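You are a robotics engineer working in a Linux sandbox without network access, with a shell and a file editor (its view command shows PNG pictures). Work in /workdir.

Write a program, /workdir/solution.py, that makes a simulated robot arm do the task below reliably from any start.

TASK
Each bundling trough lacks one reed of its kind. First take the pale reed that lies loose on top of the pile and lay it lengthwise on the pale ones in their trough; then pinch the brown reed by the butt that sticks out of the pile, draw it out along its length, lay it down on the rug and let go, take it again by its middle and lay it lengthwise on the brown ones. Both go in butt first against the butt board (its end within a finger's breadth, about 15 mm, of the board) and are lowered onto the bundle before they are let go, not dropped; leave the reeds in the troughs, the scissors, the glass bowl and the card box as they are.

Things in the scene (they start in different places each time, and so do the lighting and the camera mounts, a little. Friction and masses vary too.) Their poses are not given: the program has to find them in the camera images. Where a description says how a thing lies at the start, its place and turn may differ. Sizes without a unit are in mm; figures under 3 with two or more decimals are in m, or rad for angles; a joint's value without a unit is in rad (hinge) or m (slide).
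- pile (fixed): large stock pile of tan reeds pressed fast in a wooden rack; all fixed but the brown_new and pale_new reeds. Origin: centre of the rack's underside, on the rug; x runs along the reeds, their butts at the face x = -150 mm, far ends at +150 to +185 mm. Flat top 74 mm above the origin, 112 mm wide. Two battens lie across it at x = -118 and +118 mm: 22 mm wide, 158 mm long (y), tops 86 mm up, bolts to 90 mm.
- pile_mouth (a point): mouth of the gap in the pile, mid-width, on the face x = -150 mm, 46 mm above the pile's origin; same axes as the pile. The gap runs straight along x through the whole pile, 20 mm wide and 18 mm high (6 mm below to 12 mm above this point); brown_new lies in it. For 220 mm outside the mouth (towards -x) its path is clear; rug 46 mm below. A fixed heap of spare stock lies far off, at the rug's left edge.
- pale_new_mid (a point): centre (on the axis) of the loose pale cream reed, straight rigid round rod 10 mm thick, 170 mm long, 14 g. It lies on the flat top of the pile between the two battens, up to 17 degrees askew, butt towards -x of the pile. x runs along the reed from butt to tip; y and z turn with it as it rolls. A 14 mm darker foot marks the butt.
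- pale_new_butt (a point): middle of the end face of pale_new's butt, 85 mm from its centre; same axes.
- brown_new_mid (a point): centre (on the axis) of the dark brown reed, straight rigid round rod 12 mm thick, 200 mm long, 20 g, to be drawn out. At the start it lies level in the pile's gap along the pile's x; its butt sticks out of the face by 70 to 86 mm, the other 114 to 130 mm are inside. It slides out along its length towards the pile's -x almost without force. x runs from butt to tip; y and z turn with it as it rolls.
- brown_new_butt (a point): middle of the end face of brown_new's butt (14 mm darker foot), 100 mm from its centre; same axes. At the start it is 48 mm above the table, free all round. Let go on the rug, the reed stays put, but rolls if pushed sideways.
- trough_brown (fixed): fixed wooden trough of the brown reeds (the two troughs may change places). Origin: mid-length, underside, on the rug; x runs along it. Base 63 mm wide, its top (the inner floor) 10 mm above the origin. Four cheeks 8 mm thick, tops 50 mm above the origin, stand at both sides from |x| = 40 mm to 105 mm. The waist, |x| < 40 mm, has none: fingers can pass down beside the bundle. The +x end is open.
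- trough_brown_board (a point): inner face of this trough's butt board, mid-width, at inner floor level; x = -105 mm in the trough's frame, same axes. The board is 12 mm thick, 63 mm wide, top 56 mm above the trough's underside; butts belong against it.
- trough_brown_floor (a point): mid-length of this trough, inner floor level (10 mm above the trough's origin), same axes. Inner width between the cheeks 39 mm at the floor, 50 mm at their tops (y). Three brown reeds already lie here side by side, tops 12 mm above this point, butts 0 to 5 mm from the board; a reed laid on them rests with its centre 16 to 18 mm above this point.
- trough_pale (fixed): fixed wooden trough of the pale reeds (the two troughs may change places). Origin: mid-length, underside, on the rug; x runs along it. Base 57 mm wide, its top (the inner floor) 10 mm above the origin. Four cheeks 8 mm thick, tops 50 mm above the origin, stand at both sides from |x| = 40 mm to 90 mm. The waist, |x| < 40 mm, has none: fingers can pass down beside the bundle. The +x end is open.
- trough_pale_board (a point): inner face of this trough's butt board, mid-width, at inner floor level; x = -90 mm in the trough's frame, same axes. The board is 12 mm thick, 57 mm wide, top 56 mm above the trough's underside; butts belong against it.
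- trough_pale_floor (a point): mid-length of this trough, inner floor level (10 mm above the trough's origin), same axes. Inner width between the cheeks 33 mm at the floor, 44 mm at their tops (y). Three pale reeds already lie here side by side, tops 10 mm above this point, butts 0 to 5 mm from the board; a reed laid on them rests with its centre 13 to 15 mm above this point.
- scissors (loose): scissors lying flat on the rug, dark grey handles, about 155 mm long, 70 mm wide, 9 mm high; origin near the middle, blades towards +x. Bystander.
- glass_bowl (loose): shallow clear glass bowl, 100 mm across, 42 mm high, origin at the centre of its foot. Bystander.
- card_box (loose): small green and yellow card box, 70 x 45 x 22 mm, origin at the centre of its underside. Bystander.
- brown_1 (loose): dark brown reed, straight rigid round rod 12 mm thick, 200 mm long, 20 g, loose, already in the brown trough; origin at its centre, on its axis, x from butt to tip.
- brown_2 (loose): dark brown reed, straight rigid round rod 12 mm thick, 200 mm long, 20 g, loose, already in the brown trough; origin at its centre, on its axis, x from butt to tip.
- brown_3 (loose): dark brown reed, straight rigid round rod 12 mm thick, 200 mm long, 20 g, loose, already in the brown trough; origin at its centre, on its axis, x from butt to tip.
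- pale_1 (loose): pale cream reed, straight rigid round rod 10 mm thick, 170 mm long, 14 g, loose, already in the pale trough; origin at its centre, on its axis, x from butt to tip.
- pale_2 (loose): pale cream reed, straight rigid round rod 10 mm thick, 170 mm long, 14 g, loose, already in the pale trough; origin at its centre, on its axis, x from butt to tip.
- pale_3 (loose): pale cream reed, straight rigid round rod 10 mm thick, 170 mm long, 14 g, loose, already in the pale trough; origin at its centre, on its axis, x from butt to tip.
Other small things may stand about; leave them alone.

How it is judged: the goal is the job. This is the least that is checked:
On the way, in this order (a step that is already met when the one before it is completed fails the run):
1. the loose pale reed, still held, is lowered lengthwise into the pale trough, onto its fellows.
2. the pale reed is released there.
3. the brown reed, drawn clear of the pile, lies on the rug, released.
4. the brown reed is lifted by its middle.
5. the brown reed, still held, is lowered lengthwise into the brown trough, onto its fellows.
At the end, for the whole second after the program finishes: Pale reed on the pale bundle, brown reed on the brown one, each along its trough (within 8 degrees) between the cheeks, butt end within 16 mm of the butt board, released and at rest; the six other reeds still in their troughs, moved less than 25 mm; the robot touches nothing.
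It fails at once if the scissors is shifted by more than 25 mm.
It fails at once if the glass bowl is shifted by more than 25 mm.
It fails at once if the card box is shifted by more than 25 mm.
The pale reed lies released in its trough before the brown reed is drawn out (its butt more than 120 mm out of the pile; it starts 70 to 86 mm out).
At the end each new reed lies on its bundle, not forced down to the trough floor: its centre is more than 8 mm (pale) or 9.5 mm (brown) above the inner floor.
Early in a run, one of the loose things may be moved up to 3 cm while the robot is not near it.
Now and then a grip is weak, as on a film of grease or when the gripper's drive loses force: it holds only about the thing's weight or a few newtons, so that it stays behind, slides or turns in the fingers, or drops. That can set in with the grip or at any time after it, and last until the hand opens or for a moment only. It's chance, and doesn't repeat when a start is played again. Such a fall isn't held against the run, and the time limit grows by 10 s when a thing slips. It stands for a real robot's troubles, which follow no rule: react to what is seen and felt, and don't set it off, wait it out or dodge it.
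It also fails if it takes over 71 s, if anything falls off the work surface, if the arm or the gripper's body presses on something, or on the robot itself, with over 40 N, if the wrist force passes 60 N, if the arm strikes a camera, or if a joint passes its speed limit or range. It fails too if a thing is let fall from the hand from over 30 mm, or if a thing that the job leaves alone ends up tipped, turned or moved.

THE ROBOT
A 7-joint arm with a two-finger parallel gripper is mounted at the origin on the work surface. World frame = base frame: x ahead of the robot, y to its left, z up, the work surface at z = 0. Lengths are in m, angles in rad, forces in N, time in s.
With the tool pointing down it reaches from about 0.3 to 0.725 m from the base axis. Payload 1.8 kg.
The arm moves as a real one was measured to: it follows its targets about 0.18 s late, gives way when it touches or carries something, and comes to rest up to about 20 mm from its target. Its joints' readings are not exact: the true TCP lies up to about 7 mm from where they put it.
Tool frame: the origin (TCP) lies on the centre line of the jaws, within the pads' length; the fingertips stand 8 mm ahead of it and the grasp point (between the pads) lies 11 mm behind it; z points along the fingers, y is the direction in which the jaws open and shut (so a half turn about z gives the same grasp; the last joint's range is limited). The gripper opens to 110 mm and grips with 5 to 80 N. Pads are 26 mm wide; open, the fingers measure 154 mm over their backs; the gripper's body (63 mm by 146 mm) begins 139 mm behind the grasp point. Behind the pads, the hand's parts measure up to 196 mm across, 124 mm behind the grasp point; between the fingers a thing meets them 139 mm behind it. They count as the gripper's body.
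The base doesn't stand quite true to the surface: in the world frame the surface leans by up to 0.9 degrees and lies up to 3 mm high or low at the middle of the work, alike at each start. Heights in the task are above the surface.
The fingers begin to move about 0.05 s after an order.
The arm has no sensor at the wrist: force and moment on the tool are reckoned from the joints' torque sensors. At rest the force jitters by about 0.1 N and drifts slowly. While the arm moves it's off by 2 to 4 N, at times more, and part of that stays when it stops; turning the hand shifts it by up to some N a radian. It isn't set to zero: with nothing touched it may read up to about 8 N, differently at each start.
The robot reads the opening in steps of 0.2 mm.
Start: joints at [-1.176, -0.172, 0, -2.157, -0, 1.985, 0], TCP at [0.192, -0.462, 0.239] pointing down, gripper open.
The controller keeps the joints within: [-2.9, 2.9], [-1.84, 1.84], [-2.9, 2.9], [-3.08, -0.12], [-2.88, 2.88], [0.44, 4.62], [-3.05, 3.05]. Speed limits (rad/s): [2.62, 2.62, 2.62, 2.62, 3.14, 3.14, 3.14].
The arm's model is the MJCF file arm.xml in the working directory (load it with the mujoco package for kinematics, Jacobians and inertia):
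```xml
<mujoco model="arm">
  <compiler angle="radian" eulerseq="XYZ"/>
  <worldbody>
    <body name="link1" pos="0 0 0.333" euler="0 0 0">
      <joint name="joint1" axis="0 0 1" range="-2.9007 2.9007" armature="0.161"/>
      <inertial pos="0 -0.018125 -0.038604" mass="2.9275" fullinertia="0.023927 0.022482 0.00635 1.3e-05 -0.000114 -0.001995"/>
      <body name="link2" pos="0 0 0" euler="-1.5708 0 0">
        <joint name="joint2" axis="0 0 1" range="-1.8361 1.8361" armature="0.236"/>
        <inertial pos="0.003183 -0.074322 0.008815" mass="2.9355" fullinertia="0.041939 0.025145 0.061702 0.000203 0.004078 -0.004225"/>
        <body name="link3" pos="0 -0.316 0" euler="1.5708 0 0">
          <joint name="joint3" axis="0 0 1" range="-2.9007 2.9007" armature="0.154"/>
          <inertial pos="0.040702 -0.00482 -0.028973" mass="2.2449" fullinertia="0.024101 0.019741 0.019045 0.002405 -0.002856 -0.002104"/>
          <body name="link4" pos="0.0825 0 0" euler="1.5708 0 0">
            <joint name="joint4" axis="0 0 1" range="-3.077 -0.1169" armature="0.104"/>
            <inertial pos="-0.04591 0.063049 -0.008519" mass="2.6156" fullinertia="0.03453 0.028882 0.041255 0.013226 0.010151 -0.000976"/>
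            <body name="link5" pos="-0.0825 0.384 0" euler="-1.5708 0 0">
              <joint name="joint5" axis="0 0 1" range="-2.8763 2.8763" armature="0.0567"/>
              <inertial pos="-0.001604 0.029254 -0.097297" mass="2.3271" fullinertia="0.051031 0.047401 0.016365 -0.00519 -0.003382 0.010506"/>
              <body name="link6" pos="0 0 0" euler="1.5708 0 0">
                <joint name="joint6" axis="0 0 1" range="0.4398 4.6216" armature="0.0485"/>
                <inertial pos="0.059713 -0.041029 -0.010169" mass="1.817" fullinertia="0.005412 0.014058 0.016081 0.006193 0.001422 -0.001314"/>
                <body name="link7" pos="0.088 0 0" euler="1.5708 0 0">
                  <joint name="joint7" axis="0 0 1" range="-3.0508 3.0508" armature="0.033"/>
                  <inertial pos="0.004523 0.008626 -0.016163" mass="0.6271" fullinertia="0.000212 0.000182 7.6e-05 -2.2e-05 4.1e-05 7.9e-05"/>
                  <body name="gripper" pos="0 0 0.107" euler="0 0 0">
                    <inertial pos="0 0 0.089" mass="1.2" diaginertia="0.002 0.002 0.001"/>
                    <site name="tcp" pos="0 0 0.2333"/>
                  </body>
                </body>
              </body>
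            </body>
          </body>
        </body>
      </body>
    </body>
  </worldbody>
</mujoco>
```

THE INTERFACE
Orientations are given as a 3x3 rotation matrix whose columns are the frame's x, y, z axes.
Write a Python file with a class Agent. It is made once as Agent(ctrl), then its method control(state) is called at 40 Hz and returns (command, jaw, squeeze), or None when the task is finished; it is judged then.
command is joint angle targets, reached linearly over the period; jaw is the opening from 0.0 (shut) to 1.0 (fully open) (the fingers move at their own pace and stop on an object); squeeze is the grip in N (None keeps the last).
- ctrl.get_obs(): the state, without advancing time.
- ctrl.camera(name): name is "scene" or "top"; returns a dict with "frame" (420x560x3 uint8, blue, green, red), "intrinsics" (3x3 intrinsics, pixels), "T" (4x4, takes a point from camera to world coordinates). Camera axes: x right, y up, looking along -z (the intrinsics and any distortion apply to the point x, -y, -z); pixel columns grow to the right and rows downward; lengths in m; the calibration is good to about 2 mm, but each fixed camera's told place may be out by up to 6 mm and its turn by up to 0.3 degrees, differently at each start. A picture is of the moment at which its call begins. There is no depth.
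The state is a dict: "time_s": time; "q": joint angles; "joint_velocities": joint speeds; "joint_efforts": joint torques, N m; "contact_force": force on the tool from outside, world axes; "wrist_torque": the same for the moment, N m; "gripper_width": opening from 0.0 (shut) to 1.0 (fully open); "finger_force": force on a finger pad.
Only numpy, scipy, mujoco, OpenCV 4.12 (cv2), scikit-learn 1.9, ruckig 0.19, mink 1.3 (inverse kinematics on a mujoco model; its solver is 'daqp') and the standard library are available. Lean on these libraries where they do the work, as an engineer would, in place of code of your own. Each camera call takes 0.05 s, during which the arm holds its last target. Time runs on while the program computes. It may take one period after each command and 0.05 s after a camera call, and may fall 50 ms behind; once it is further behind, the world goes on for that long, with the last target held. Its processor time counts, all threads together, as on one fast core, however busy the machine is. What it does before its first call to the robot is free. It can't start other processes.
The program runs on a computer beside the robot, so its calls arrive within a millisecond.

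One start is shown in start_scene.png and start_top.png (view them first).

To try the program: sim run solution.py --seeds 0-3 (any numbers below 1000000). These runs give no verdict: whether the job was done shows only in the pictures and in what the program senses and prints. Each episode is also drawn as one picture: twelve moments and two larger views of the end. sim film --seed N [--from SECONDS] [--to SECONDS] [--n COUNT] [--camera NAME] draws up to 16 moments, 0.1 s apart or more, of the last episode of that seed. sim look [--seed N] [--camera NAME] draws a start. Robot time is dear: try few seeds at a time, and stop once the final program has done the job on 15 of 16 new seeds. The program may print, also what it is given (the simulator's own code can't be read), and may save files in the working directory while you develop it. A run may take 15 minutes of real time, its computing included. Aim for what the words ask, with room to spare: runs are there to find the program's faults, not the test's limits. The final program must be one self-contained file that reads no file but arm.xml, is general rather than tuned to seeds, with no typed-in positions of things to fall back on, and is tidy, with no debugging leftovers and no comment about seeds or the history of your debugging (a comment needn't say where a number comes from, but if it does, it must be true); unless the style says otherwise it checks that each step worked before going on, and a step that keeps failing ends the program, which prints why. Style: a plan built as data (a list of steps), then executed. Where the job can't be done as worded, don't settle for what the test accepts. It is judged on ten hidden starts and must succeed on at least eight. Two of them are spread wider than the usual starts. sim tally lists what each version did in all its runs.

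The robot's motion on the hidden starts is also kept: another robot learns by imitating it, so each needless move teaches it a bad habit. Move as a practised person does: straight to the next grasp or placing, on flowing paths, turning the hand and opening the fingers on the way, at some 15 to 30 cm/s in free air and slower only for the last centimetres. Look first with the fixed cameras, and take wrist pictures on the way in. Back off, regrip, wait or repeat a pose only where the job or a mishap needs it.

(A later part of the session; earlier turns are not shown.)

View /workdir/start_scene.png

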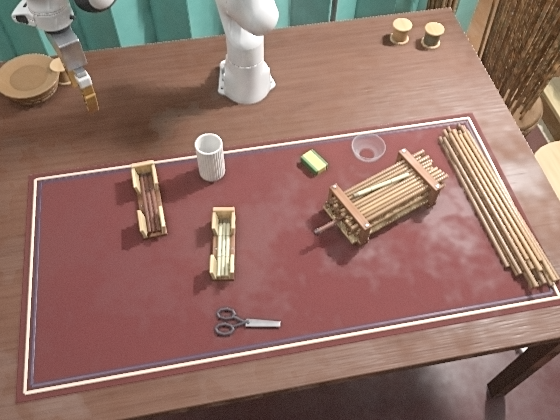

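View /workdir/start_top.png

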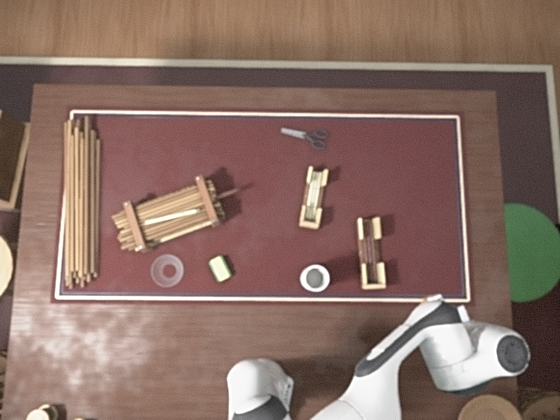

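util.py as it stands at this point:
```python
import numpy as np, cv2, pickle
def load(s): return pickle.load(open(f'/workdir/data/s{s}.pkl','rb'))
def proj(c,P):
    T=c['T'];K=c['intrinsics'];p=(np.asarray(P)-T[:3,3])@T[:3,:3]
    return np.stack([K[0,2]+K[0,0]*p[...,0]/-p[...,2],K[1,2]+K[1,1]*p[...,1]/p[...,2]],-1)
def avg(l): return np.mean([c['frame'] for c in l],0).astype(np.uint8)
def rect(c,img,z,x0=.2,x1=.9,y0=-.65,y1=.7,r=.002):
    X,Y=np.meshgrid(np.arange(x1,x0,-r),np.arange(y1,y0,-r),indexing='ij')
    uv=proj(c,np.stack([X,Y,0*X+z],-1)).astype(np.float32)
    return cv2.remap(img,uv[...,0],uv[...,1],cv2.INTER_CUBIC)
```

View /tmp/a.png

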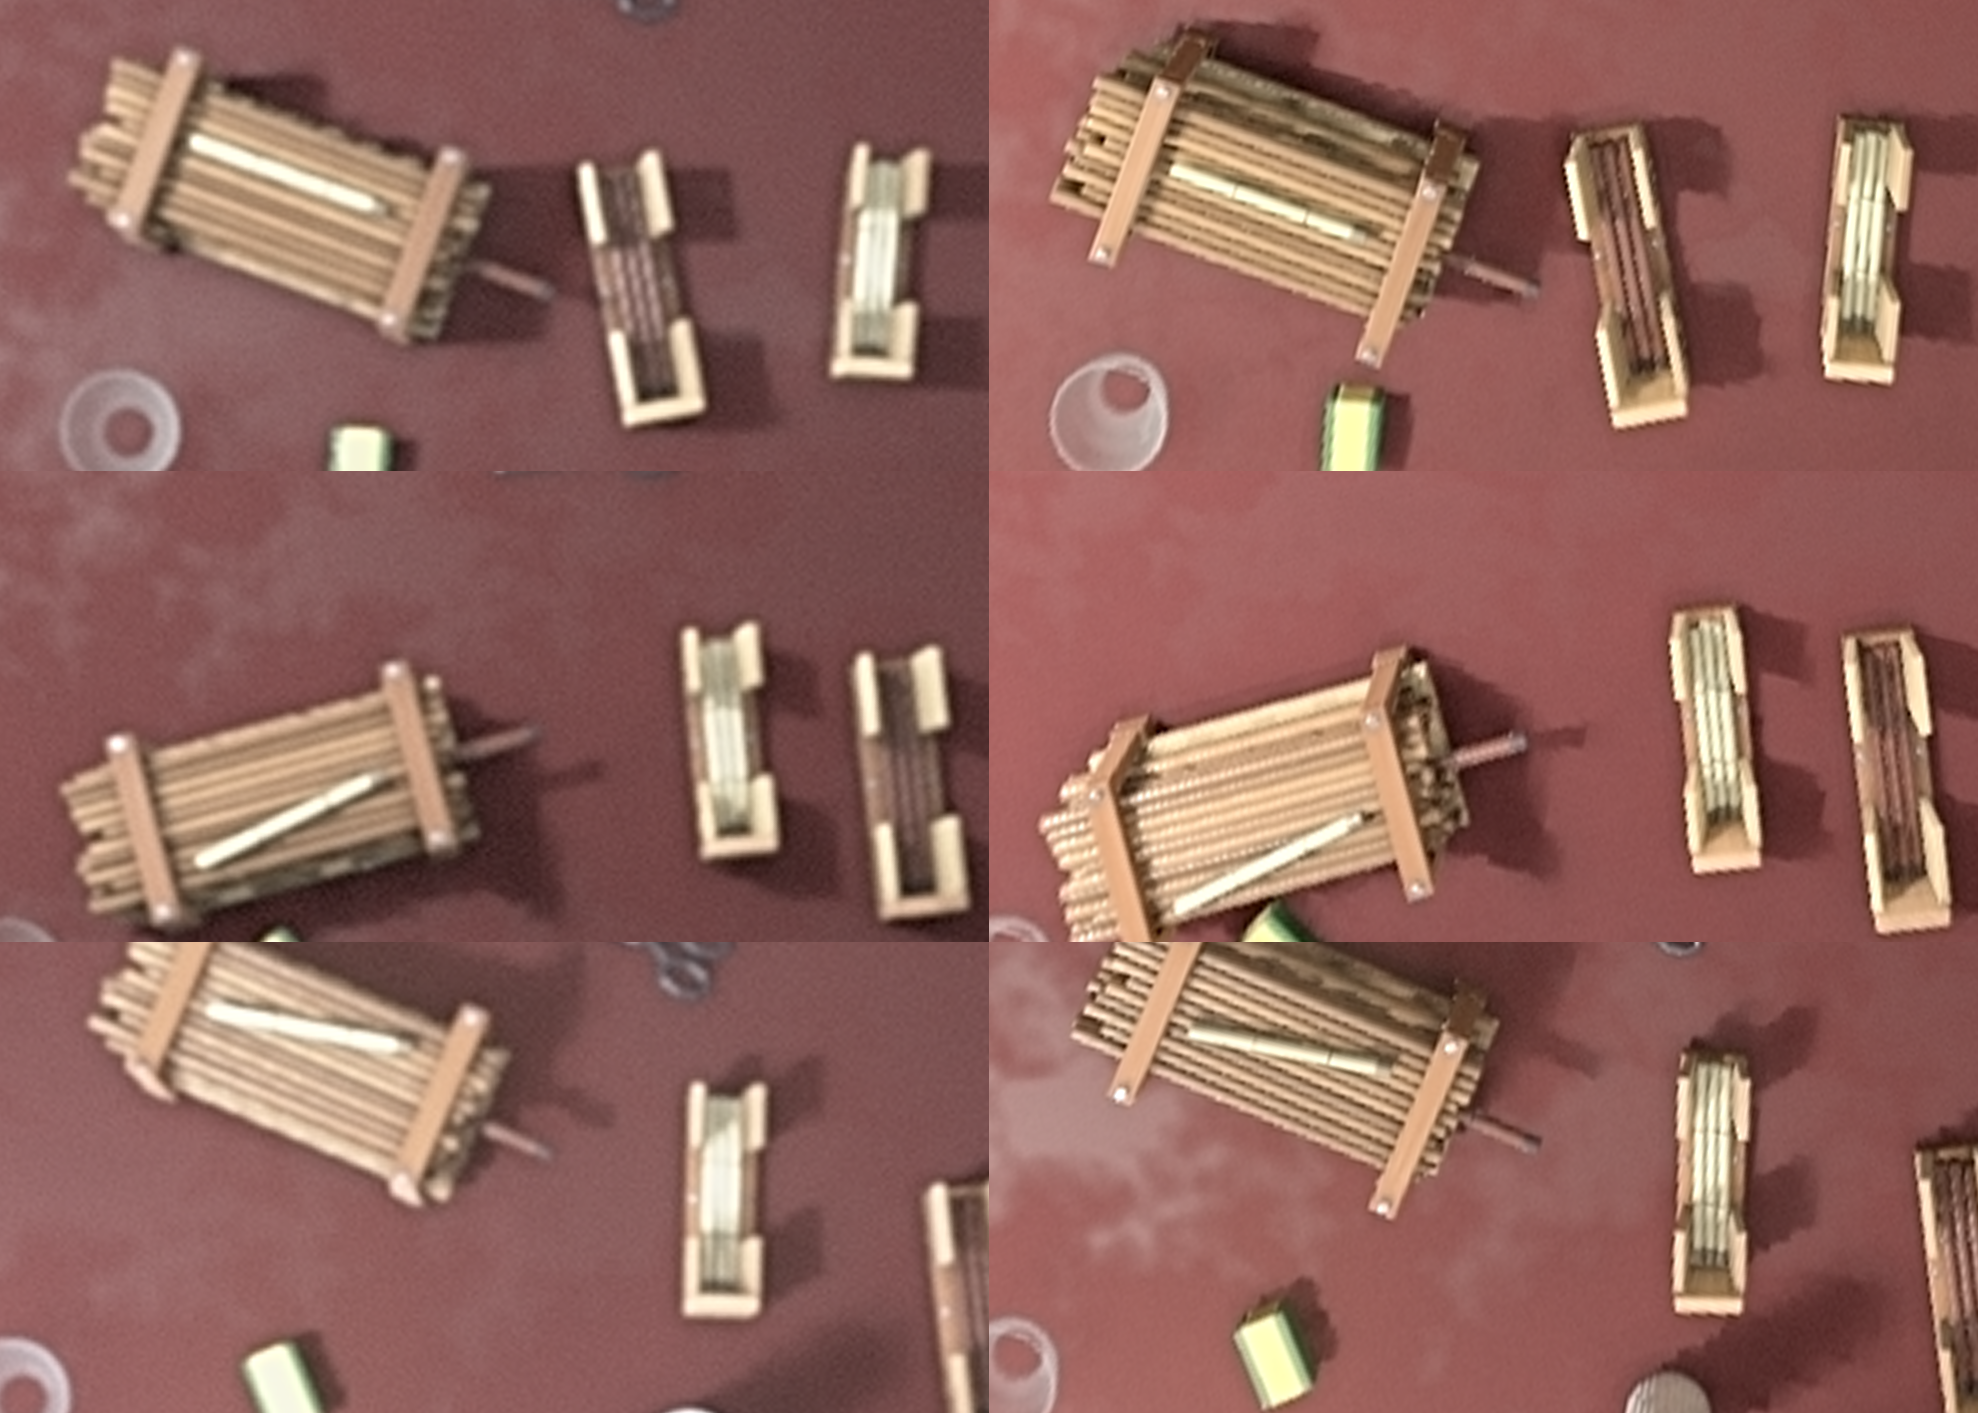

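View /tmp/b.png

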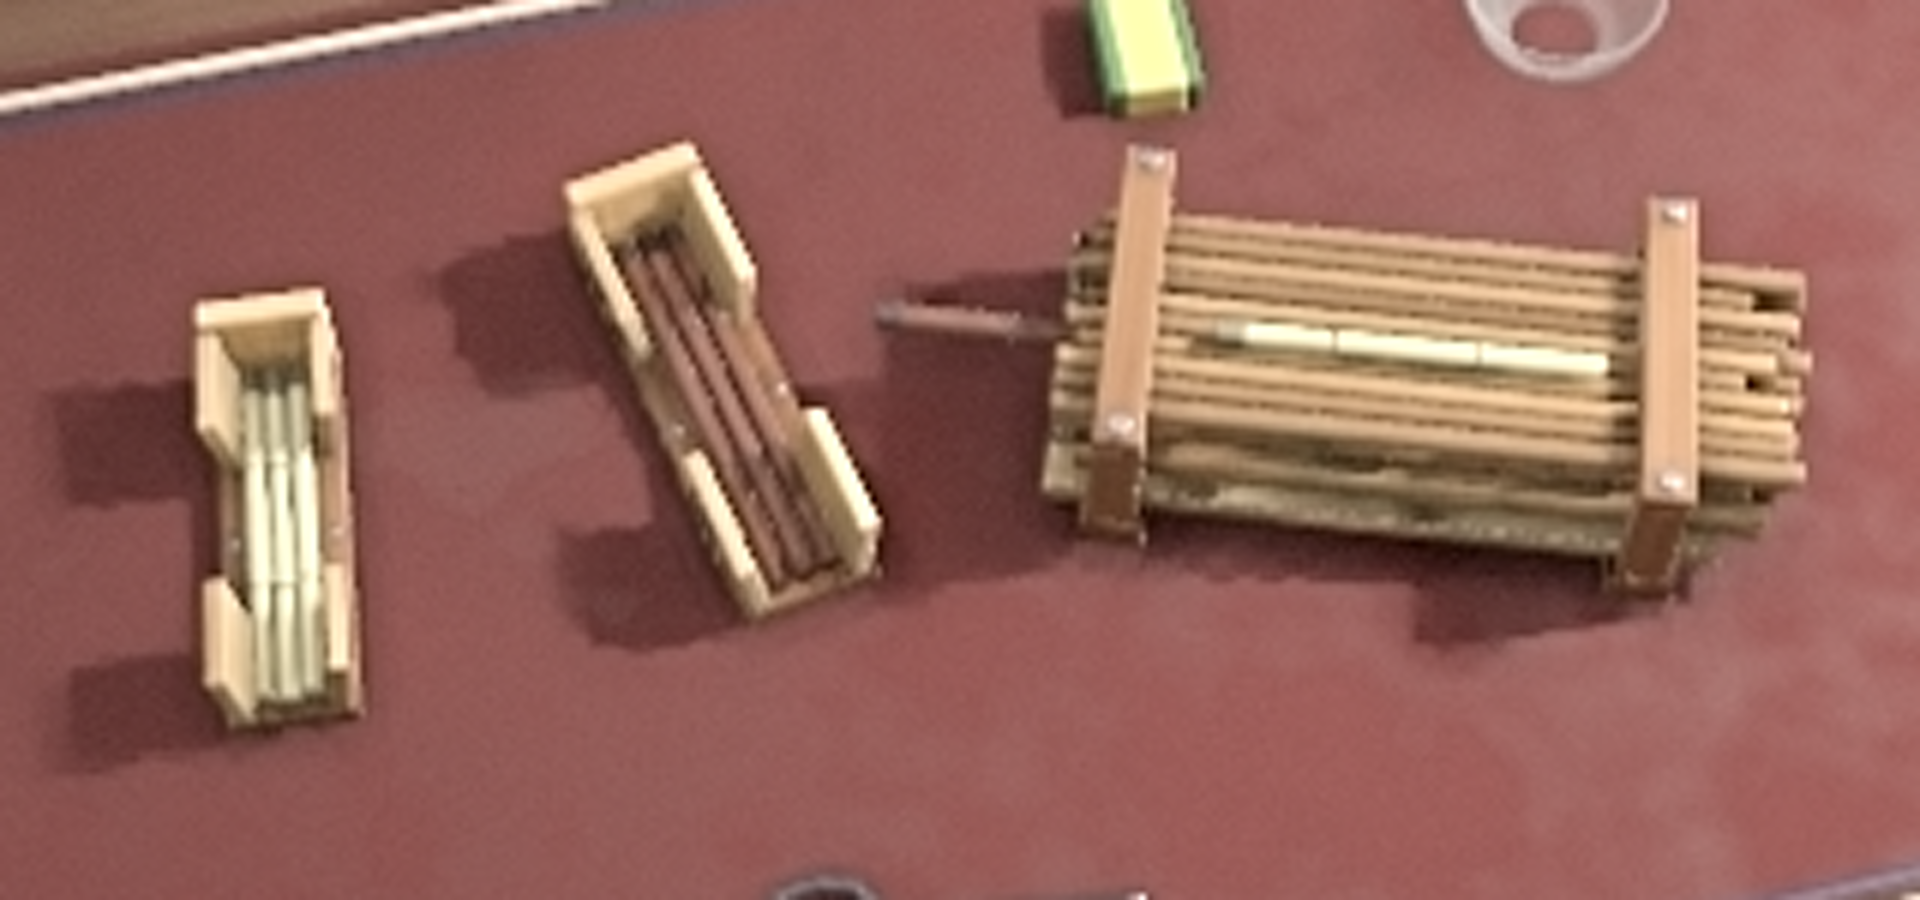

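```bash
cd /workdir; cat > per.py <<'E'
import numpy as np, cv2, time
from scipy.optimize import least_squares
cv2.setNumThreads(1)
def rot(yaw):
    c,s=np.cos(yaw),np.sin(yaw); return np.array([[c,-s,0],[s,c,0],[0,0,1.]])
class View:
    def __init__(s, shots):
        s.img=np.mean([c['frame'] for c in shots],0,dtype=np.float32)
        s.K=shots[0]['intrinsics']; s.R=shots[0]['T'][:3,:3]; s.eye=shots[0]['T'][:3,3].copy()
    def project(s,P):
        p=(np.asarray(P)-s.eye)@s.R
        return np.stack([s.K[0,2]-s.K[0,0]*p[...,0]/p[...,2], s.K[1,2]+s.K[1,1]*p[...,1]/p[...,2]],-1)
    def sample(s,P,img=None):
        uv=s.project(P).astype(np.float32)
        return cv2.remap(s.img if img is None else img,uv[...,0],uv[...,1],cv2.INTER_LINEAR,borderMode=cv2.BORDER_REPLICATE)
FACES=[(0,1,3,2),(4,6,7,5),(0,4,5,1),(2,3,7,6),(0,2,6,4),(1,5,7,3)]
def block(x,y,z,lean=0.):
    return np.array([[a,b+lean*k,c] for a in x for b in y for k,c in enumerate(z)])*1e-3
def trough_model(half,inner):
    w=inner/2
    b=[block((-half-12,half),(-w-12,w+12),(0,10)),block((-half,half-10),(-w+1,w-1),(10,10+(inner-3)/3-2))]
    up=[block(x,sorted((s*w,s*(w+8))),(10,50),s*5.5) for x in((-half,-40),(40,half)) for s in(-1,1)]
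    return [b[:1],b[1:],[block((-half-12,-half),(-w-12,w+12),(10,56))],up]
def pile_model():
    return [[block((-150,168),(-56,56),(0,74))]+[block((x-10,x+10),sorted((s*58,s*76)),(0,76)) for x in(-118,118) for s in(-1,1)],
            [block((x-11,x+11),(-79,79),(76,86)) for x in(-118,118)]]
MODELS={'pale':trough_model(90,33),'brown':trough_model(105,39),'pile':pile_model()}
GRID=np.stack(np.meshgrid(np.arange(.2,.95,.005),np.arange(-.7,.75,.005),indexing='ij'),-1)
def plane(z): return np.dstack([GRID,np.full(GRID.shape[:2],z)])
def coarse(v,name):
    z=.08 if name=='pile' else .05
    im=v.sample(plane(z),cv2.GaussianBlur(v.img,(0,0),.8))
    f=np.clip(im[...,1]-im[...,2]*0.0,0,255)
    y=np.clip(im[...,1]-im[...,0],0,60)
    if name=='pile':
        f=np.clip(im[...,2]-im[...,0]-40,0,60)*0+y
        n=44; parts=[(MODELS[name][0][0],1),*[(b,1) for b in MODELS[name][1]]]
    else:
        f=y*f/200
        n=28; m=MODELS[name]; parts=[(m[1][0],.7*(name=='pale'))]+[(b,1) for b in m[2]+m[3]]
    res=[]
    for yaw in np.radians(np.arange(0,360,6)):
        t=np.zeros((2*n+1,2*n+1),np.uint8)
        for b,val in parts:
            cv2.fillConvexPoly(t,cv2.convexHull(np.int32(((b@rot(yaw).T)[:,1::-1]/.005+n)*16)),int(val*255),cv2.LINE_AA,4)
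        t=cv2.GaussianBlur(t.astype(np.float32),(0,0),.8)
        m=cv2.dilate((t>40).astype(np.uint8),np.ones((7,7),np.uint8))>0
        k=(t-t[m].mean())*m; k/=np.linalg.norm(k)
        sc=cv2.filter2D(f,-1,k.astype(np.float32))
        i=np.unravel_index(sc.argmax(),sc.shape); res.append((sc[i],*GRID[i],yaw))
    res.sort(reverse=True); return res
def labels(v,model,pose,org,size,S=3):
    L=np.zeros((size[1]*S,size[0]*S),np.uint8); n=0; R=rot(pose[2]); t=np.array([pose[0],pose[1],0])
    for layer in model:
        B=np.array(layer)@R.T+t; uv=np.int32(((v.project(B)-org+.5)*S-.5)*16)
        F=B[:,FACES]; out=np.cross(F[:,:,1]-F[:,:,0],F[:,:,2]-F[:,:,1]); vis=np.sum(out*(v.eye-F[:,:,0]),-1)>0
        for i in np.argsort(-np.linalg.norm(B.mean(1)[:,:2]-v.eye[:2],axis=1)):
            for j in np.flatnonzero(vis[i]):
                cv2.fillConvexPoly(L,uv[i,FACES[j],],n+6*int(i)+int(j)+1,cv2.LINE_8,4)
        n+=6*len(layer)
    return L
def fine(v,name,pose,dbg=None):
    model=MODELS[name]; pose=np.array(pose,float)
    uv=v.project(np.vstack([b for l in model for b in l])@rot(pose[2]).T+[*pose[:2],0])
    org=np.int32(uv.min(0)-8); size=np.int32(uv.max(0)+8)-org
    im=cv2.getRectSubPix(v.img,tuple(map(int,size)),tuple(map(float,org+(size-1)/2)))
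    f=np.dstack([im[...,1],1.5*(im[...,1]-im[...,0]),1.5*(im[...,2]-im[...,1])])
    big=cv2.resize(f,None,fx=3,fy=3,interpolation=cv2.INTER_LINEAR).reshape(-1,3)
    f=cv2.GaussianBlur(f,(0,0),.6)
    def draw(L,col): return cv2.GaussianBlur(cv2.resize(cv2.LUT(cv2.merge([L]*3),col),tuple(map(int,size)),interpolation=cv2.INTER_AREA),(0,0),.9)
    steps=np.diag([.0012,.0012,.012])
    for it in range(8):
        L=labels(v,model,pose,org,size); l=L.ravel(); cnt=np.bincount(l,minlength=256)+1e-9
        col=np.stack([np.bincount(l,big[:,c],256)/cnt for c in range(3)],-1).astype(np.float32)[None]
        syn=draw(L,col); r=f-syn
        J=np.stack([(draw(labels(v,model,pose+d,org,size),col)-draw(labels(v,model,pose-d,org,size),col)).ravel()/2 for d in steps],1)
        w=np.repeat(1/(1+(r**2).sum(-1).ravel()/60**2),3)
        d=np.linalg.solve(J.T@(J*w[:,None]),J.T@(w*r.ravel())); pose+=steps@d*1.2
        if np.abs(d).max()<.12: break
    if dbg is not None:
        o=cv2.resize(im,None,fx=3,fy=3,interpolation=cv2.INTER_CUBIC).clip(0,255).astype(np.uint8); L=labels(v,model,pose,org,size)
        o[cv2.morphologyEx(L,cv2.MORPH_GRADIENT,np.ones((2,2)))>0]=(255,0,0); dbg.append(o)
    return pose,1-r.var((0,1)).sum()/f.var((0,1)).sum(),it
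if __name__=='__main__':
    from util import load
    np.set_printoptions(precision=1,suppress=True,linewidth=200)
    dbg=[]
    for s in range(16):
        d=load(s); V=[View(d[n]) for n in('top','scene')]
        for name in MODELS:
            t=time.process_time(); c=coarse(V[0],name); t1=time.process_time()
            flip=max(r[0] for r in c if np.cos(r[3]-c[0][3])<0)
            r=[fine(v,name,c[0][1:],dbg if s in(3,6,9) else None) for v in V]
            print(s,name,'sc %.0f %.0f'%(c[0][0],flip),r[0][0]*[1e3,1e3,57.3],(r[1][0]-r[0][0])*[1e3,1e3,57.3],'%.2f %.2f'%(r[0][1],r[1][1]),r[0][2],r[1][2],'t %.2f %.2f'%(t1-t,time.process_time()-t1))
    o=[cv2.copyMakeBorder(x[:400,:520],0,400-min(400,x.shape[0]),0,max(0,(520 if i%6>3 else 250)-x.shape[1]),0)[:,:520 if i%6>3 else 250] for i,x in enumerate(dbg)]
    cv2.imwrite('/tmp/a.png',np.vstack([np.hstack(o[i:i+6]) for i in(0,6,12)]))
E
OMP_NUM_THREADS=1 python per.py
```

View /tmp/a.png

```text
0 pale sc 313 288 [ 564.2 -139.1   -1.8] [-15.5   1.1  -0.1] 0.88 0.87 3 4 t 0.82 0.08
0 brown sc 282 245 [ 485.4 -346.8  352.4] [-17.    1.4   0. ] 0.87 0.85 4 5 t 0.77 0.08
0 pile sc 540 523 [498.2 246.   95.6] [-15.2  -0.    0.2] 0.62 0.42 3 4 t 0.54 0.13
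1 pale sc 378 350 [ 521.1 -299.8  354.7] [ 7.6 -8.6  0.1] 0.92 0.91 2 7 t 0.77 0.08
1 brown sc 298 236 [ 561.9 -125.1   -0.9] [ 5.8 -9.5 -0.2] 0.87 0.83 3 7 t 0.76 0.10
1 pile sc 388 387 [628.4 591.4   2.5] [ 13.6 -27.6   3.3] 0.45 0.22 7 7 t 0.58 0.23
2 pale sc 304 280 [ 608.3 -169.3  352.7] [-8.   6.   0.1] 0.87 0.87 3 3 t 0.91 0.05
2 brown sc 294 251 [ 544.1 -357.4    3.2] [-8.9  8.4 -0.1] 0.88 0.84 5 3 t 0.83 0.11
2 pile sc 501 492 [592.5 323.7  81.8] [-8.5  1.2  0.1] 0.63 0.60 7 4 t 0.56 0.13
3 pale sc 317 294 [ 544.2 -330.7  355.4] [0.  4.5 0.2] 0.89 0.87 2 4 t 0.83 0.05
3 brown sc 270 223 [ 522.2 -123.9   10.3] [0.2 2.9 0.1] 0.85 0.76 3 4 t 0.84 0.11
3 pile sc 525 518 [591.  175.8  68.6] [ 4.7 -1.2  1.1] 0.63 0.60 7 3 t 0.56 0.21
4 pale sc 333 310 [ 437.9 -406.     1.8] [-3.4 -1.3  0.8] 0.89 0.85 5 6 t 0.77 0.09
4 brown sc 295 247 [ 589.5 -293.3  356.9] [-2.1  1.   0.4] 0.88 0.85 3 3 t 0.83 0.07
4 pile sc 503 493 [567.5 220.7  91.6] [-2.8  2.4  1. ] 0.67 0.53 3 4 t 0.57 0.09
5 pale sc 288 263 [ 539.  -232.8  349.6] [-1.7 -4.1  0.5] 0.85 0.87 2 4 t 0.80 0.08
5 brown sc 247 217 [ 522.7 -419.3    7.9] [-1.5 -4.3  0.2] 0.88 0.81 3 4 t 0.97 0.07
5 pile sc 386 378 [525.2 343.  100.9] [-1.7 -5.7 -0. ] 0.68 0.63 4 4 t 0.57 0.14
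6 pale sc 281 263 [ 547.8 -195.8   -1.4] [4.6 2.2 0.2] 0.87 0.84 3 3 t 0.89 0.09
6 brown sc 270 238 [ 452.4 -419.8    6.9] [ 3.3  3.9 -0.2] 0.88 0.71 3 2 t 0.88 0.07
6 pile sc 467 464 [477.3 576.1 180.2] [  1.1 -20.3   4.8] 0.44 0.17 7 7 t 0.57 0.18
7 pale sc 303 278 [ 574.7 -342.5   11.3] [-8.4  4.6 -0.2] 0.90 0.88 4 3 t 0.95 0.09
7 brown sc 257 201 [ 588.6 -139.7    1.4] [-7.1  4.7 -0.4] 0.87 0.78 3 3 t 0.88 0.09
7 pile sc 392 391 [495.1 367.3  88.8] [-1.6 -9.6  0. ] 0.55 0.42 7 7 t 0.65 0.22
8 pale sc 320 296 [ 449.5 -413.7    3.2] [7.5 1.2 0.1] 0.90 0.81 3 3 t 0.93 0.08
8 brown sc 297 246 [ 513.8 -236.1   -1.9] [7.9 0.5 0. ] 0.87 0.80 2 3 t 0.91 0.06
8 pile sc 548 540 [466.1 323.5 100.8] [11.4 -6.3  0.1] 0.65 0.42 4 5 t 0.60 0.15
9 pale sc 346 326 [ 539.  -199.9    5.6] [-10.2   3.2  -0. ] 0.88 0.87 1 5 t 0.89 0.05
9 brown sc 328 293 [ 503.1 -356.1    6.5] [-10.4   4.3   0. ] 0.90 0.84 3 4 t 0.78 0.10
9 pile sc 493 482 [486.3 181.6 105.5] [-11.    0.1  -0.1] 0.62 0.50 2 6 t 0.63 0.13
10 pale sc 301 284 [ 458.3 -438.     9.3] [ 4.5  4.8 -0.1] 0.90 0.87 3 4 t 0.85 0.08
10 brown sc 270 223 [ 510.7 -216.7    9.8] [ 4.1  5.2 -0.1] 0.86 0.80 2 3 t 0.88 0.07
10 pile sc 463 453 [588.  309.6  90.6] [6.4 1.  0.9] 0.65 0.50 7 3 t 0.61 0.13
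11 pale sc 303 276 [ 485.3 -451.6    1.6] [-0.3 -3.5 -0.2] 0.85 0.89 5 5 t 0.86 0.11
11 brown sc 282 238 [ 499.5 -329.6    6.9] [-0.2 -3.7 -0.1] 0.87 0.81 3 5 t 0.78 0.08
11 pile sc 504 488 [466.4 154.6  87.7] [-0.  -4.4 -0.1] 0.59 0.40 6 5 t 0.52 0.11
12 pale sc 329 309 [ 562.5 -123.6  352.8] [ 5.  -5.4  0. ] 0.88 0.85 3 7 t 0.87 0.11
12 brown sc 302 266 [ 593.6 -330.4   -1.2] [ 5.3 -3.8  0. ] 0.88 0.85 3 7 t 0.85 0.11
12 pile sc 429 421 [613.6 325.5  81.3] [  6.  -10.1  -0.2] 0.66 0.69 4 3 t 0.62 0.11
13 pale sc 271 250 [ 497.5 -308.7   -0.1] [-7.6 -1.2 -0. ] 0.89 0.89 2 3 t 0.87 0.06
13 brown sc 219 197 [ 488.8 -420.1   -1.9] [-8.  -0.3 -0.2] 0.84 0.80 3 4 t 0.87 0.09
13 pile sc 445 439 [634.4 273.7  60.9] [-4.7 -3.4 -0.3] 0.69 0.69 4 5 t 0.58 0.16
14 pale sc 262 242 [ 598.2 -286.1  355.9] [ 0.   0.9 -0.2] 0.86 0.87 2 3 t 0.86 0.06
14 brown sc 214 193 [ 625.  -176.9    0.4] [ 0.4 -0.  -0.2] 0.83 0.80 3 2 t 0.76 0.05
14 pile sc 464 452 [549.7 257.6 102.4] [ 2.2 -2.8 -0.3] 0.68 0.56 3 4 t 0.51 0.10
15 pale sc 289 270 [ 530.5 -462.2   10.2] [ 0.3  1.4 -0.1] 0.90 0.87 3 4 t 0.93 0.10
15 brown sc 214 198 [433.1 134.3 337.7] [14.8 -7.3 -2.9] 0.33 0.37 7 7 t 0.97 0.19
15 pile sc 456 445 [588.  216.   64.2] [ 2.2  0.3 -0.3] 0.66 0.72 3 4 t 0.62 0.13
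```

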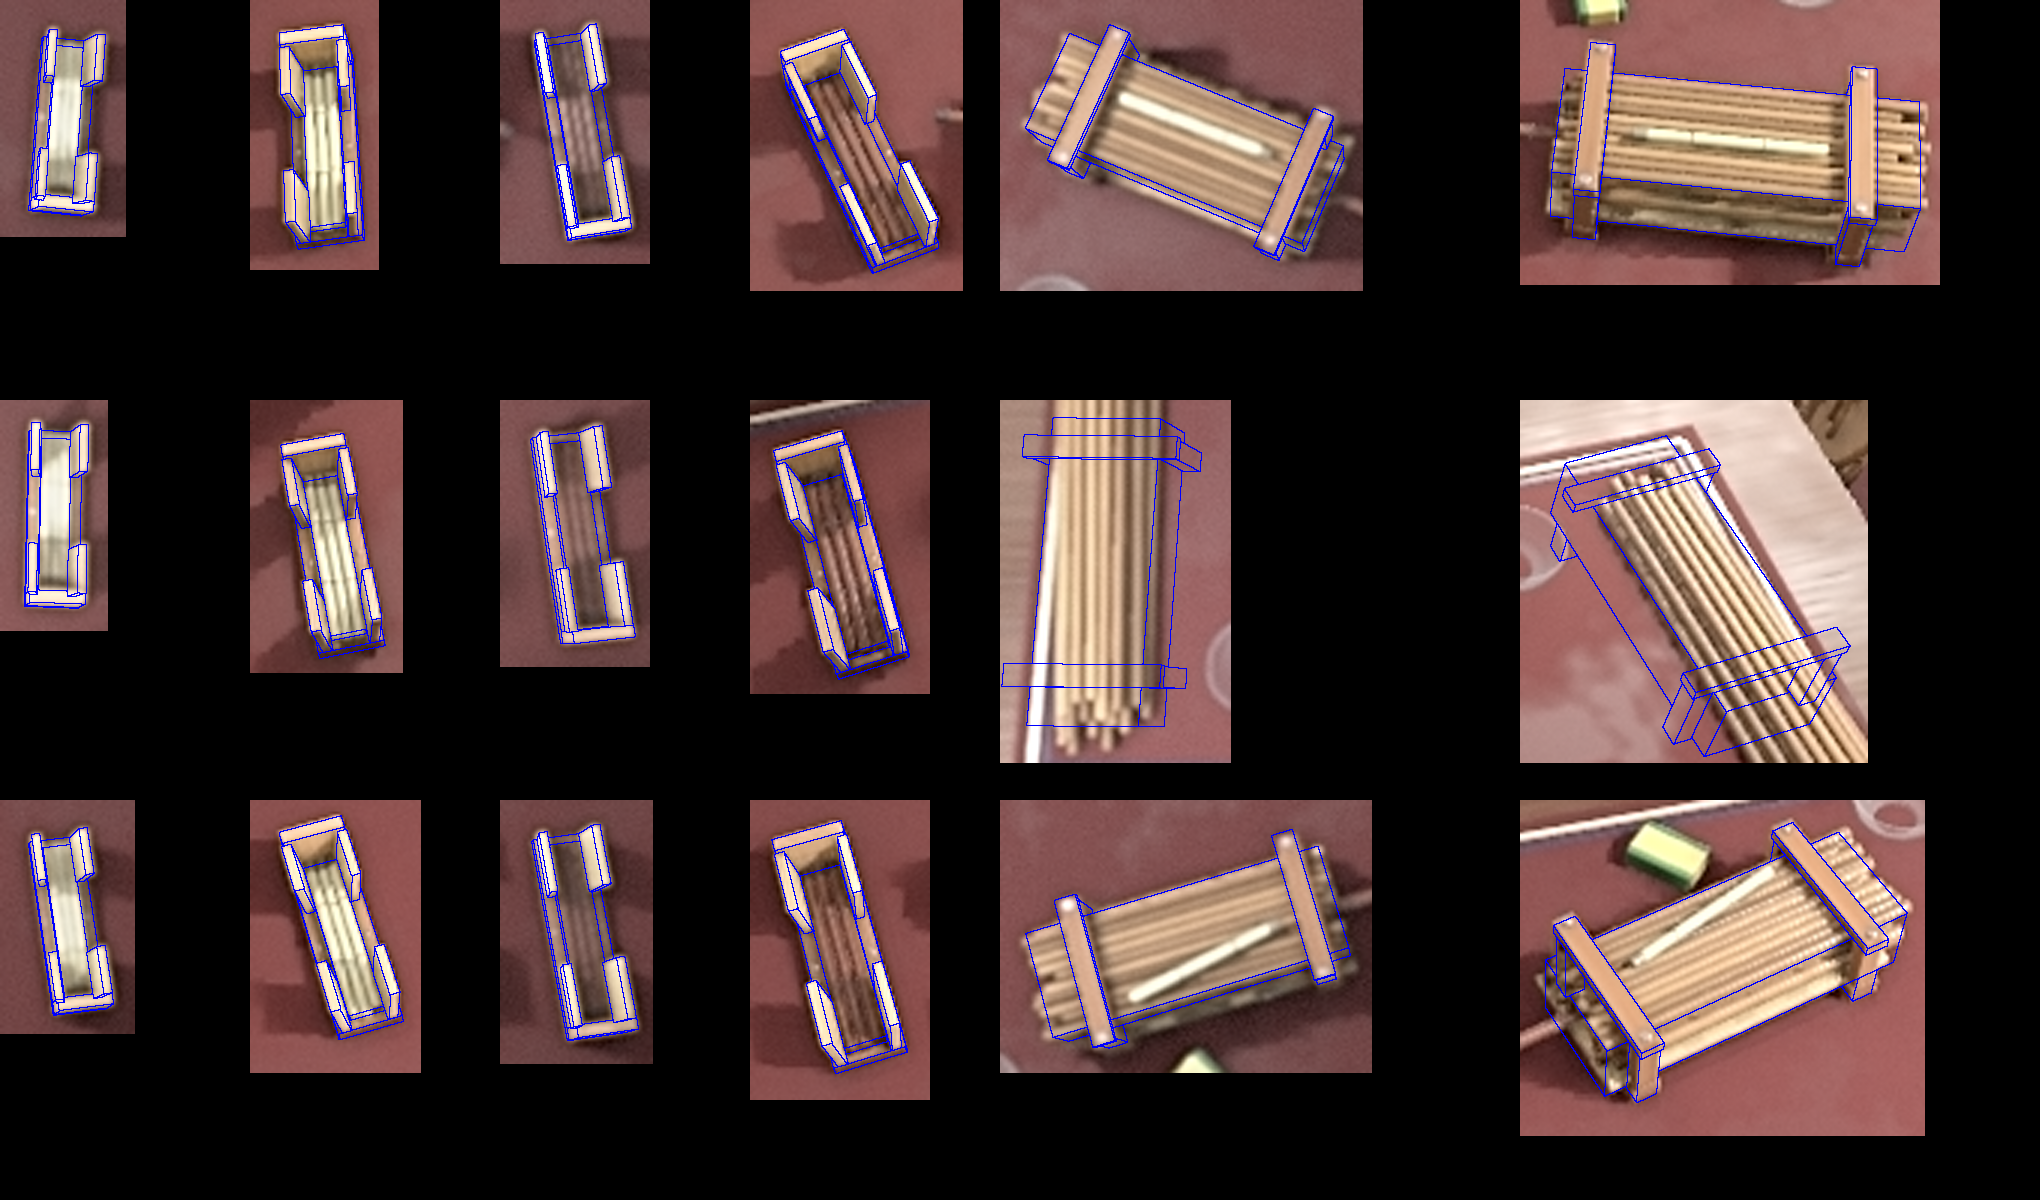

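```bash
cd /workdir; python - <<'E'
import re
s=open('per.py').read()
a=s.index('def pile_model'); b=s.index('MODELS=')
s=s[:a]+'''def pile_model():
    sides=[(x,s) for x in(-118,118) for s in(-1,1)]
    return [[block((-152,165),(-68,68),(0,40))],[block((-150,168),(-56,56),(40,74))]+[block((x-10,x+10),sorted((s*62,s*78)),(0,76)) for x,s in sides],
            [block((x-11,x+11),(-79,79),(76,86)) for x in(-118,118)],[block((x-4,x+4),(s*70-4,s*70+4),(86,89)) for x,s in sides]]
'''+s[b:]
a=s.index('def coarse'); b=s.index('def labels')
s=s[:a]+'''from scipy import fft
SH=(192,360)
YAWS=np.radians(np.arange(0,360,6))
def stencil(blocks,yaw):
    t=np.zeros((101,101),np.uint8)
    for b in blocks: cv2.fillConvexPoly(t,cv2.convexHull(np.int32(((b@rot(yaw).T)[:,1::-1]/.005+50)*16)),255,cv2.LINE_AA,4)
    return cv2.GaussianBlur(t.astype(np.float32)/255,(0,0),.8)
def kernel(t,m):
    k=(t-t[m].mean())*m; k/=np.linalg.norm(k); K=np.zeros(SH,np.float32); K[:101,:101]=k
    return np.conj(fft.rfft2(np.roll(K,(-50,-50),(0,1))))
def bank(name):
    out=[]; m=MODELS[name]
    for yaw in YAWS:
        if name=='pile':
            body,bat=stencil(m[1][:1],yaw),stencil(m[2],yaw); t=np.maximum(body,bat)
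        else: t=np.maximum(stencil(m[2]+m[3],yaw),stencil(m[1],yaw)*.7*(name=='pale'))
        k=[kernel(t,cv2.dilate((t>.15).astype(np.uint8),np.ones((7,7),np.uint8))>0)]
        if name=='pile': k.append(kernel(bat,cv2.erode(t,np.ones((2,2)))>.6))
        out.append(k)
    return out
BANK={n:bank(n) for n in MODELS}
def coarse(v,name,taken=()):
    im=v.sample(plane(.08 if name=='pile' else .05),cv2.GaussianBlur(v.img,(0,0),.8))
    y=np.clip(im[...,1]-im[...,0],0,60)
    F=[fft.rfft2(f,SH) for f in ([y,(im[...,2]-im[...,1])*np.minimum(y/25,1)] if name=='pile' else [y*im[...,1]/200])]
    free=np.ones(GRID.shape[:2],bool)
    for p,r in taken: free&=np.linalg.norm(GRID-p,axis=-1)>r
    res=[]
    for yaw,K in zip(YAWS,BANK[name]):
        sc=np.prod([np.maximum(fft.irfft2(f*k,SH)[:GRID.shape[0],:GRID.shape[1]],0) for f,k in zip(F,K)],0)*free
        i=np.unravel_index(sc.argmax(),sc.shape); res.append((sc[i],*GRID[i],yaw))
    res.sort(reverse=True); return res
'''+s[b:]
s=s.replace("        d=np.linalg.solve","""        if name=='pile': w*=np.repeat(cv2.dilate((L[1::3,1::3]>36).astype(np.uint8),np.ones((9,9),np.uint8)).ravel(),3)
        d=np.linalg.solve""")
s=s.replace("for name in MODELS:\n            t=","tk=[]\n        for name in ('pile','pale','brown'):\n            t=").replace("coarse(V[0],name);","coarse(V[0],name,tk); tk.append((c[0][1:3],.17 if name=='pile' else .06));")
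s=s.replace("flip=max(r[0] for r in c if np.cos(r[3]-c[0][3])<0)","flip=max(r[0] for r in c if np.cos(r[3]-c[0][3])<0); flip=100*flip/c[0][0]")
open('per.py','w').write(s)
E
OMP_NUM_THREADS=1 python per.py
```

View /tmp/a.png

```text
0 pile sc 102736 96 [497.9 242.9 275.4] [-16.3   3.4  -0.1] 0.53 0.38 3 6 t 0.08 0.18
0 pale sc 310 91 [ 564.3 -139.1   -1.9] [-15.5   1.1  -0.1] 0.88 0.87 2 5 t 0.04 0.07
0 brown sc 283 87 [ 485.4 -346.8  352.4] [-17.    1.4   0. ] 0.87 0.85 4 5 t 0.04 0.08
1 pile sc 83035 93 [522.7 184.8  96.8] [  8.1 -10.4   0.1] 0.73 0.53 3 7 t 0.05 0.14
1 pale sc 379 92 [ 521.1 -299.8  354.7] [ 7.6 -8.6  0.1] 0.92 0.91 2 7 t 0.03 0.07
1 brown sc 299 79 [ 561.9 -125.1   -0.9] [ 5.8 -9.5 -0.2] 0.87 0.83 3 7 t 0.03 0.08
2 pile sc 70593 93 [591.9 321.6 261.7] [-8.2  2.5  0.1] 0.59 0.53 4 6 t 0.04 0.13
2 pale sc 306 91 [ 608.5 -169.3  352.7] [-8.2  6.   0.1] 0.87 0.87 3 4 t 0.03 0.05
2 brown sc 296 85 [ 544.1 -357.4    3.2] [-8.9  8.4 -0.1] 0.88 0.84 5 3 t 0.03 0.11
3 pile sc 64915 91 [591.6 173.1 249.4] [2.1 0.7 0.4] 0.57 0.54 6 6 t 0.08 0.27
3 pale sc 319 92 [ 544.2 -330.7  355.4] [0.  4.5 0.2] 0.89 0.87 2 4 t 0.04 0.05
3 brown sc 270 83 [ 522.2 -123.9   10.3] [0.2 2.9 0.1] 0.85 0.76 3 4 t 0.03 0.07
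4 pile sc 56302 88 [567.4 219.6 271.6] [-3.3  2.9  0.8] 0.56 0.47 3 4 t 0.05 0.12
4 pale sc 330 92 [ 437.9 -406.     1.8] [-3.4 -1.3  0.8] 0.89 0.86 5 4 t 0.03 0.11
4 brown sc 296 84 [ 589.5 -293.3  356.9] [-2.1  1.   0.4] 0.88 0.85 3 3 t 0.04 0.08
5 pile sc 60261 92 [525.1 341.3 280.8] [0.6 7.1 3.2] 0.58 0.51 4 7 t 0.08 0.25
5 pale sc 289 90 [ 539.  -232.8  349.6] [-1.7 -4.1  0.5] 0.85 0.87 2 4 t 0.04 0.08
5 brown sc 248 88 [ 522.7 -419.3    7.9] [-1.5 -4.3  0.2] 0.88 0.81 3 4 t 0.04 0.10
6 pile sc 102189 97 [663.3 155.4  66.9] [7.2 2.4 0.2] 0.78 0.59 4 7 t 0.07 0.22
6 pale sc 280 95 [ 547.8 -195.8   -1.4] [4.6 2.2 0.2] 0.87 0.84 3 3 t 0.03 0.06
6 brown sc 272 88 [ 452.4 -419.8    6.9] [ 3.3  3.9 -0.2] 0.88 0.71 3 2 t 0.03 0.07
7 pile sc 42930 78 [495.1 364.5 268.8] [-3.5  6.1 -0.4] 0.49 0.46 6 5 t 0.06 0.17
7 pale sc 300 92 [ 574.7 -342.5   11.3] [-8.4  4.6 -0.2] 0.90 0.88 4 3 t 0.03 0.06
7 brown sc 257 78 [ 588.6 -139.7    1.4] [-7.1  4.7 -0.4] 0.87 0.78 3 3 t 0.03 0.05
8 pile sc 37389 80 [466.1 321.1 280.6] [9.6 2.8 0.9] 0.52 0.39 4 7 t 0.06 0.20
8 pale sc 322 91 [ 449.5 -413.7    3.2] [7.5 1.2 0.1] 0.90 0.81 3 3 t 0.03 0.06
8 brown sc 297 83 [ 513.8 -236.1   -1.9] [7.9 0.5 0. ] 0.87 0.80 2 3 t 0.03 0.05
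9 pile sc 74765 98 [484.8 179.3 285.2] [-10.9   2.1   0. ] 0.49 0.41 5 4 t 0.05 0.19
9 pale sc 348 94 [ 539.  -199.9    5.6] [-10.2   3.2  -0. ] 0.88 0.87 1 5 t 0.05 0.10
9 brown sc 329 89 [ 503.1 -356.1    6.5] [-10.4   4.3   0. ] 0.90 0.84 3 4 t 0.05 0.09
10 pile sc 78926 95 [587.8 306.2 270.9] [5.3 4.3 0.5] 0.56 0.43 3 2 t 0.08 0.13
10 pale sc 299 95 [ 458.3 -438.     9.3] [ 4.5  4.8 -0.1] 0.90 0.87 3 4 t 0.03 0.06
10 brown sc 270 83 [ 510.7 -216.7    9.8] [ 4.1  5.2 -0.1] 0.86 0.80 2 3 t 0.03 0.05
11 pile sc 98365 98 [464.4 152.6 267.2] [ 2.7 -4.5  0.2] 0.50 0.32 3 6 t 0.05 0.14
11 pale sc 304 91 [ 485.3 -451.6    1.6] [-0.3 -3.5 -0.2] 0.85 0.89 5 5 t 0.03 0.10
11 brown sc 283 84 [ 499.5 -329.6    6.9] [-0.2 -3.7 -0.1] 0.87 0.81 3 5 t 0.03 0.10
12 pile sc 83400 96 [611.7 324.6 261. ] [  8.4 -10.6  -0.4] 0.59 0.51 4 7 t 0.05 0.19
12 pale sc 329 93 [ 562.5 -123.6  352.8] [ 5.  -5.4  0. ] 0.88 0.85 3 7 t 0.04 0.08
12 brown sc 302 88 [ 593.6 -330.4   -1.2] [ 5.3 -3.8  0. ] 0.88 0.85 3 7 t 0.04 0.10
13 pile sc 22872 97 [716.9 510.5  79.8] [ 11.9 -13.6  -2.9] 0.10 0.17 7 7 t 0.06 0.19
13 pale sc 271 92 [ 497.5 -308.7   -0.1] [-7.6 -1.2 -0. ] 0.89 0.89 2 3 t 0.03 0.04
13 brown sc 219 91 [ 488.8 -420.1   -1.9] [-8.  -0.3 -0.2] 0.84 0.80 3 4 t 0.03 0.08
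14 pile sc 48621 92 [549.3 255.9 282.2] [ 0.8 -1.3 -0.7] 0.59 0.47 5 7 t 0.05 0.21
14 pale sc 264 91 [ 598.2 -286.1  355.9] [ 0.1  0.9 -0.2] 0.86 0.87 2 2 t 0.03 0.04
14 brown sc 214 92 [ 625.  -176.9    0.4] [ 0.4 -0.  -0.2] 0.83 0.80 3 2 t 0.03 0.06
15 pile sc 60619 97 [586.2 216.4 243.8] [ 2.6 -1.7 -0.2] 0.60 0.54 4 4 t 0.05 0.12
15 pale sc 288 93 [ 530.5 -462.2   10.2] [ 0.3  1.4 -0.1] 0.90 0.87 3 4 t 0.03 0.06
15 brown sc 215 92 [433.1 134.3 337.7] [14.8 -7.3 -2.9] 0.33 0.37 7 7 t 0.03 0.12
```

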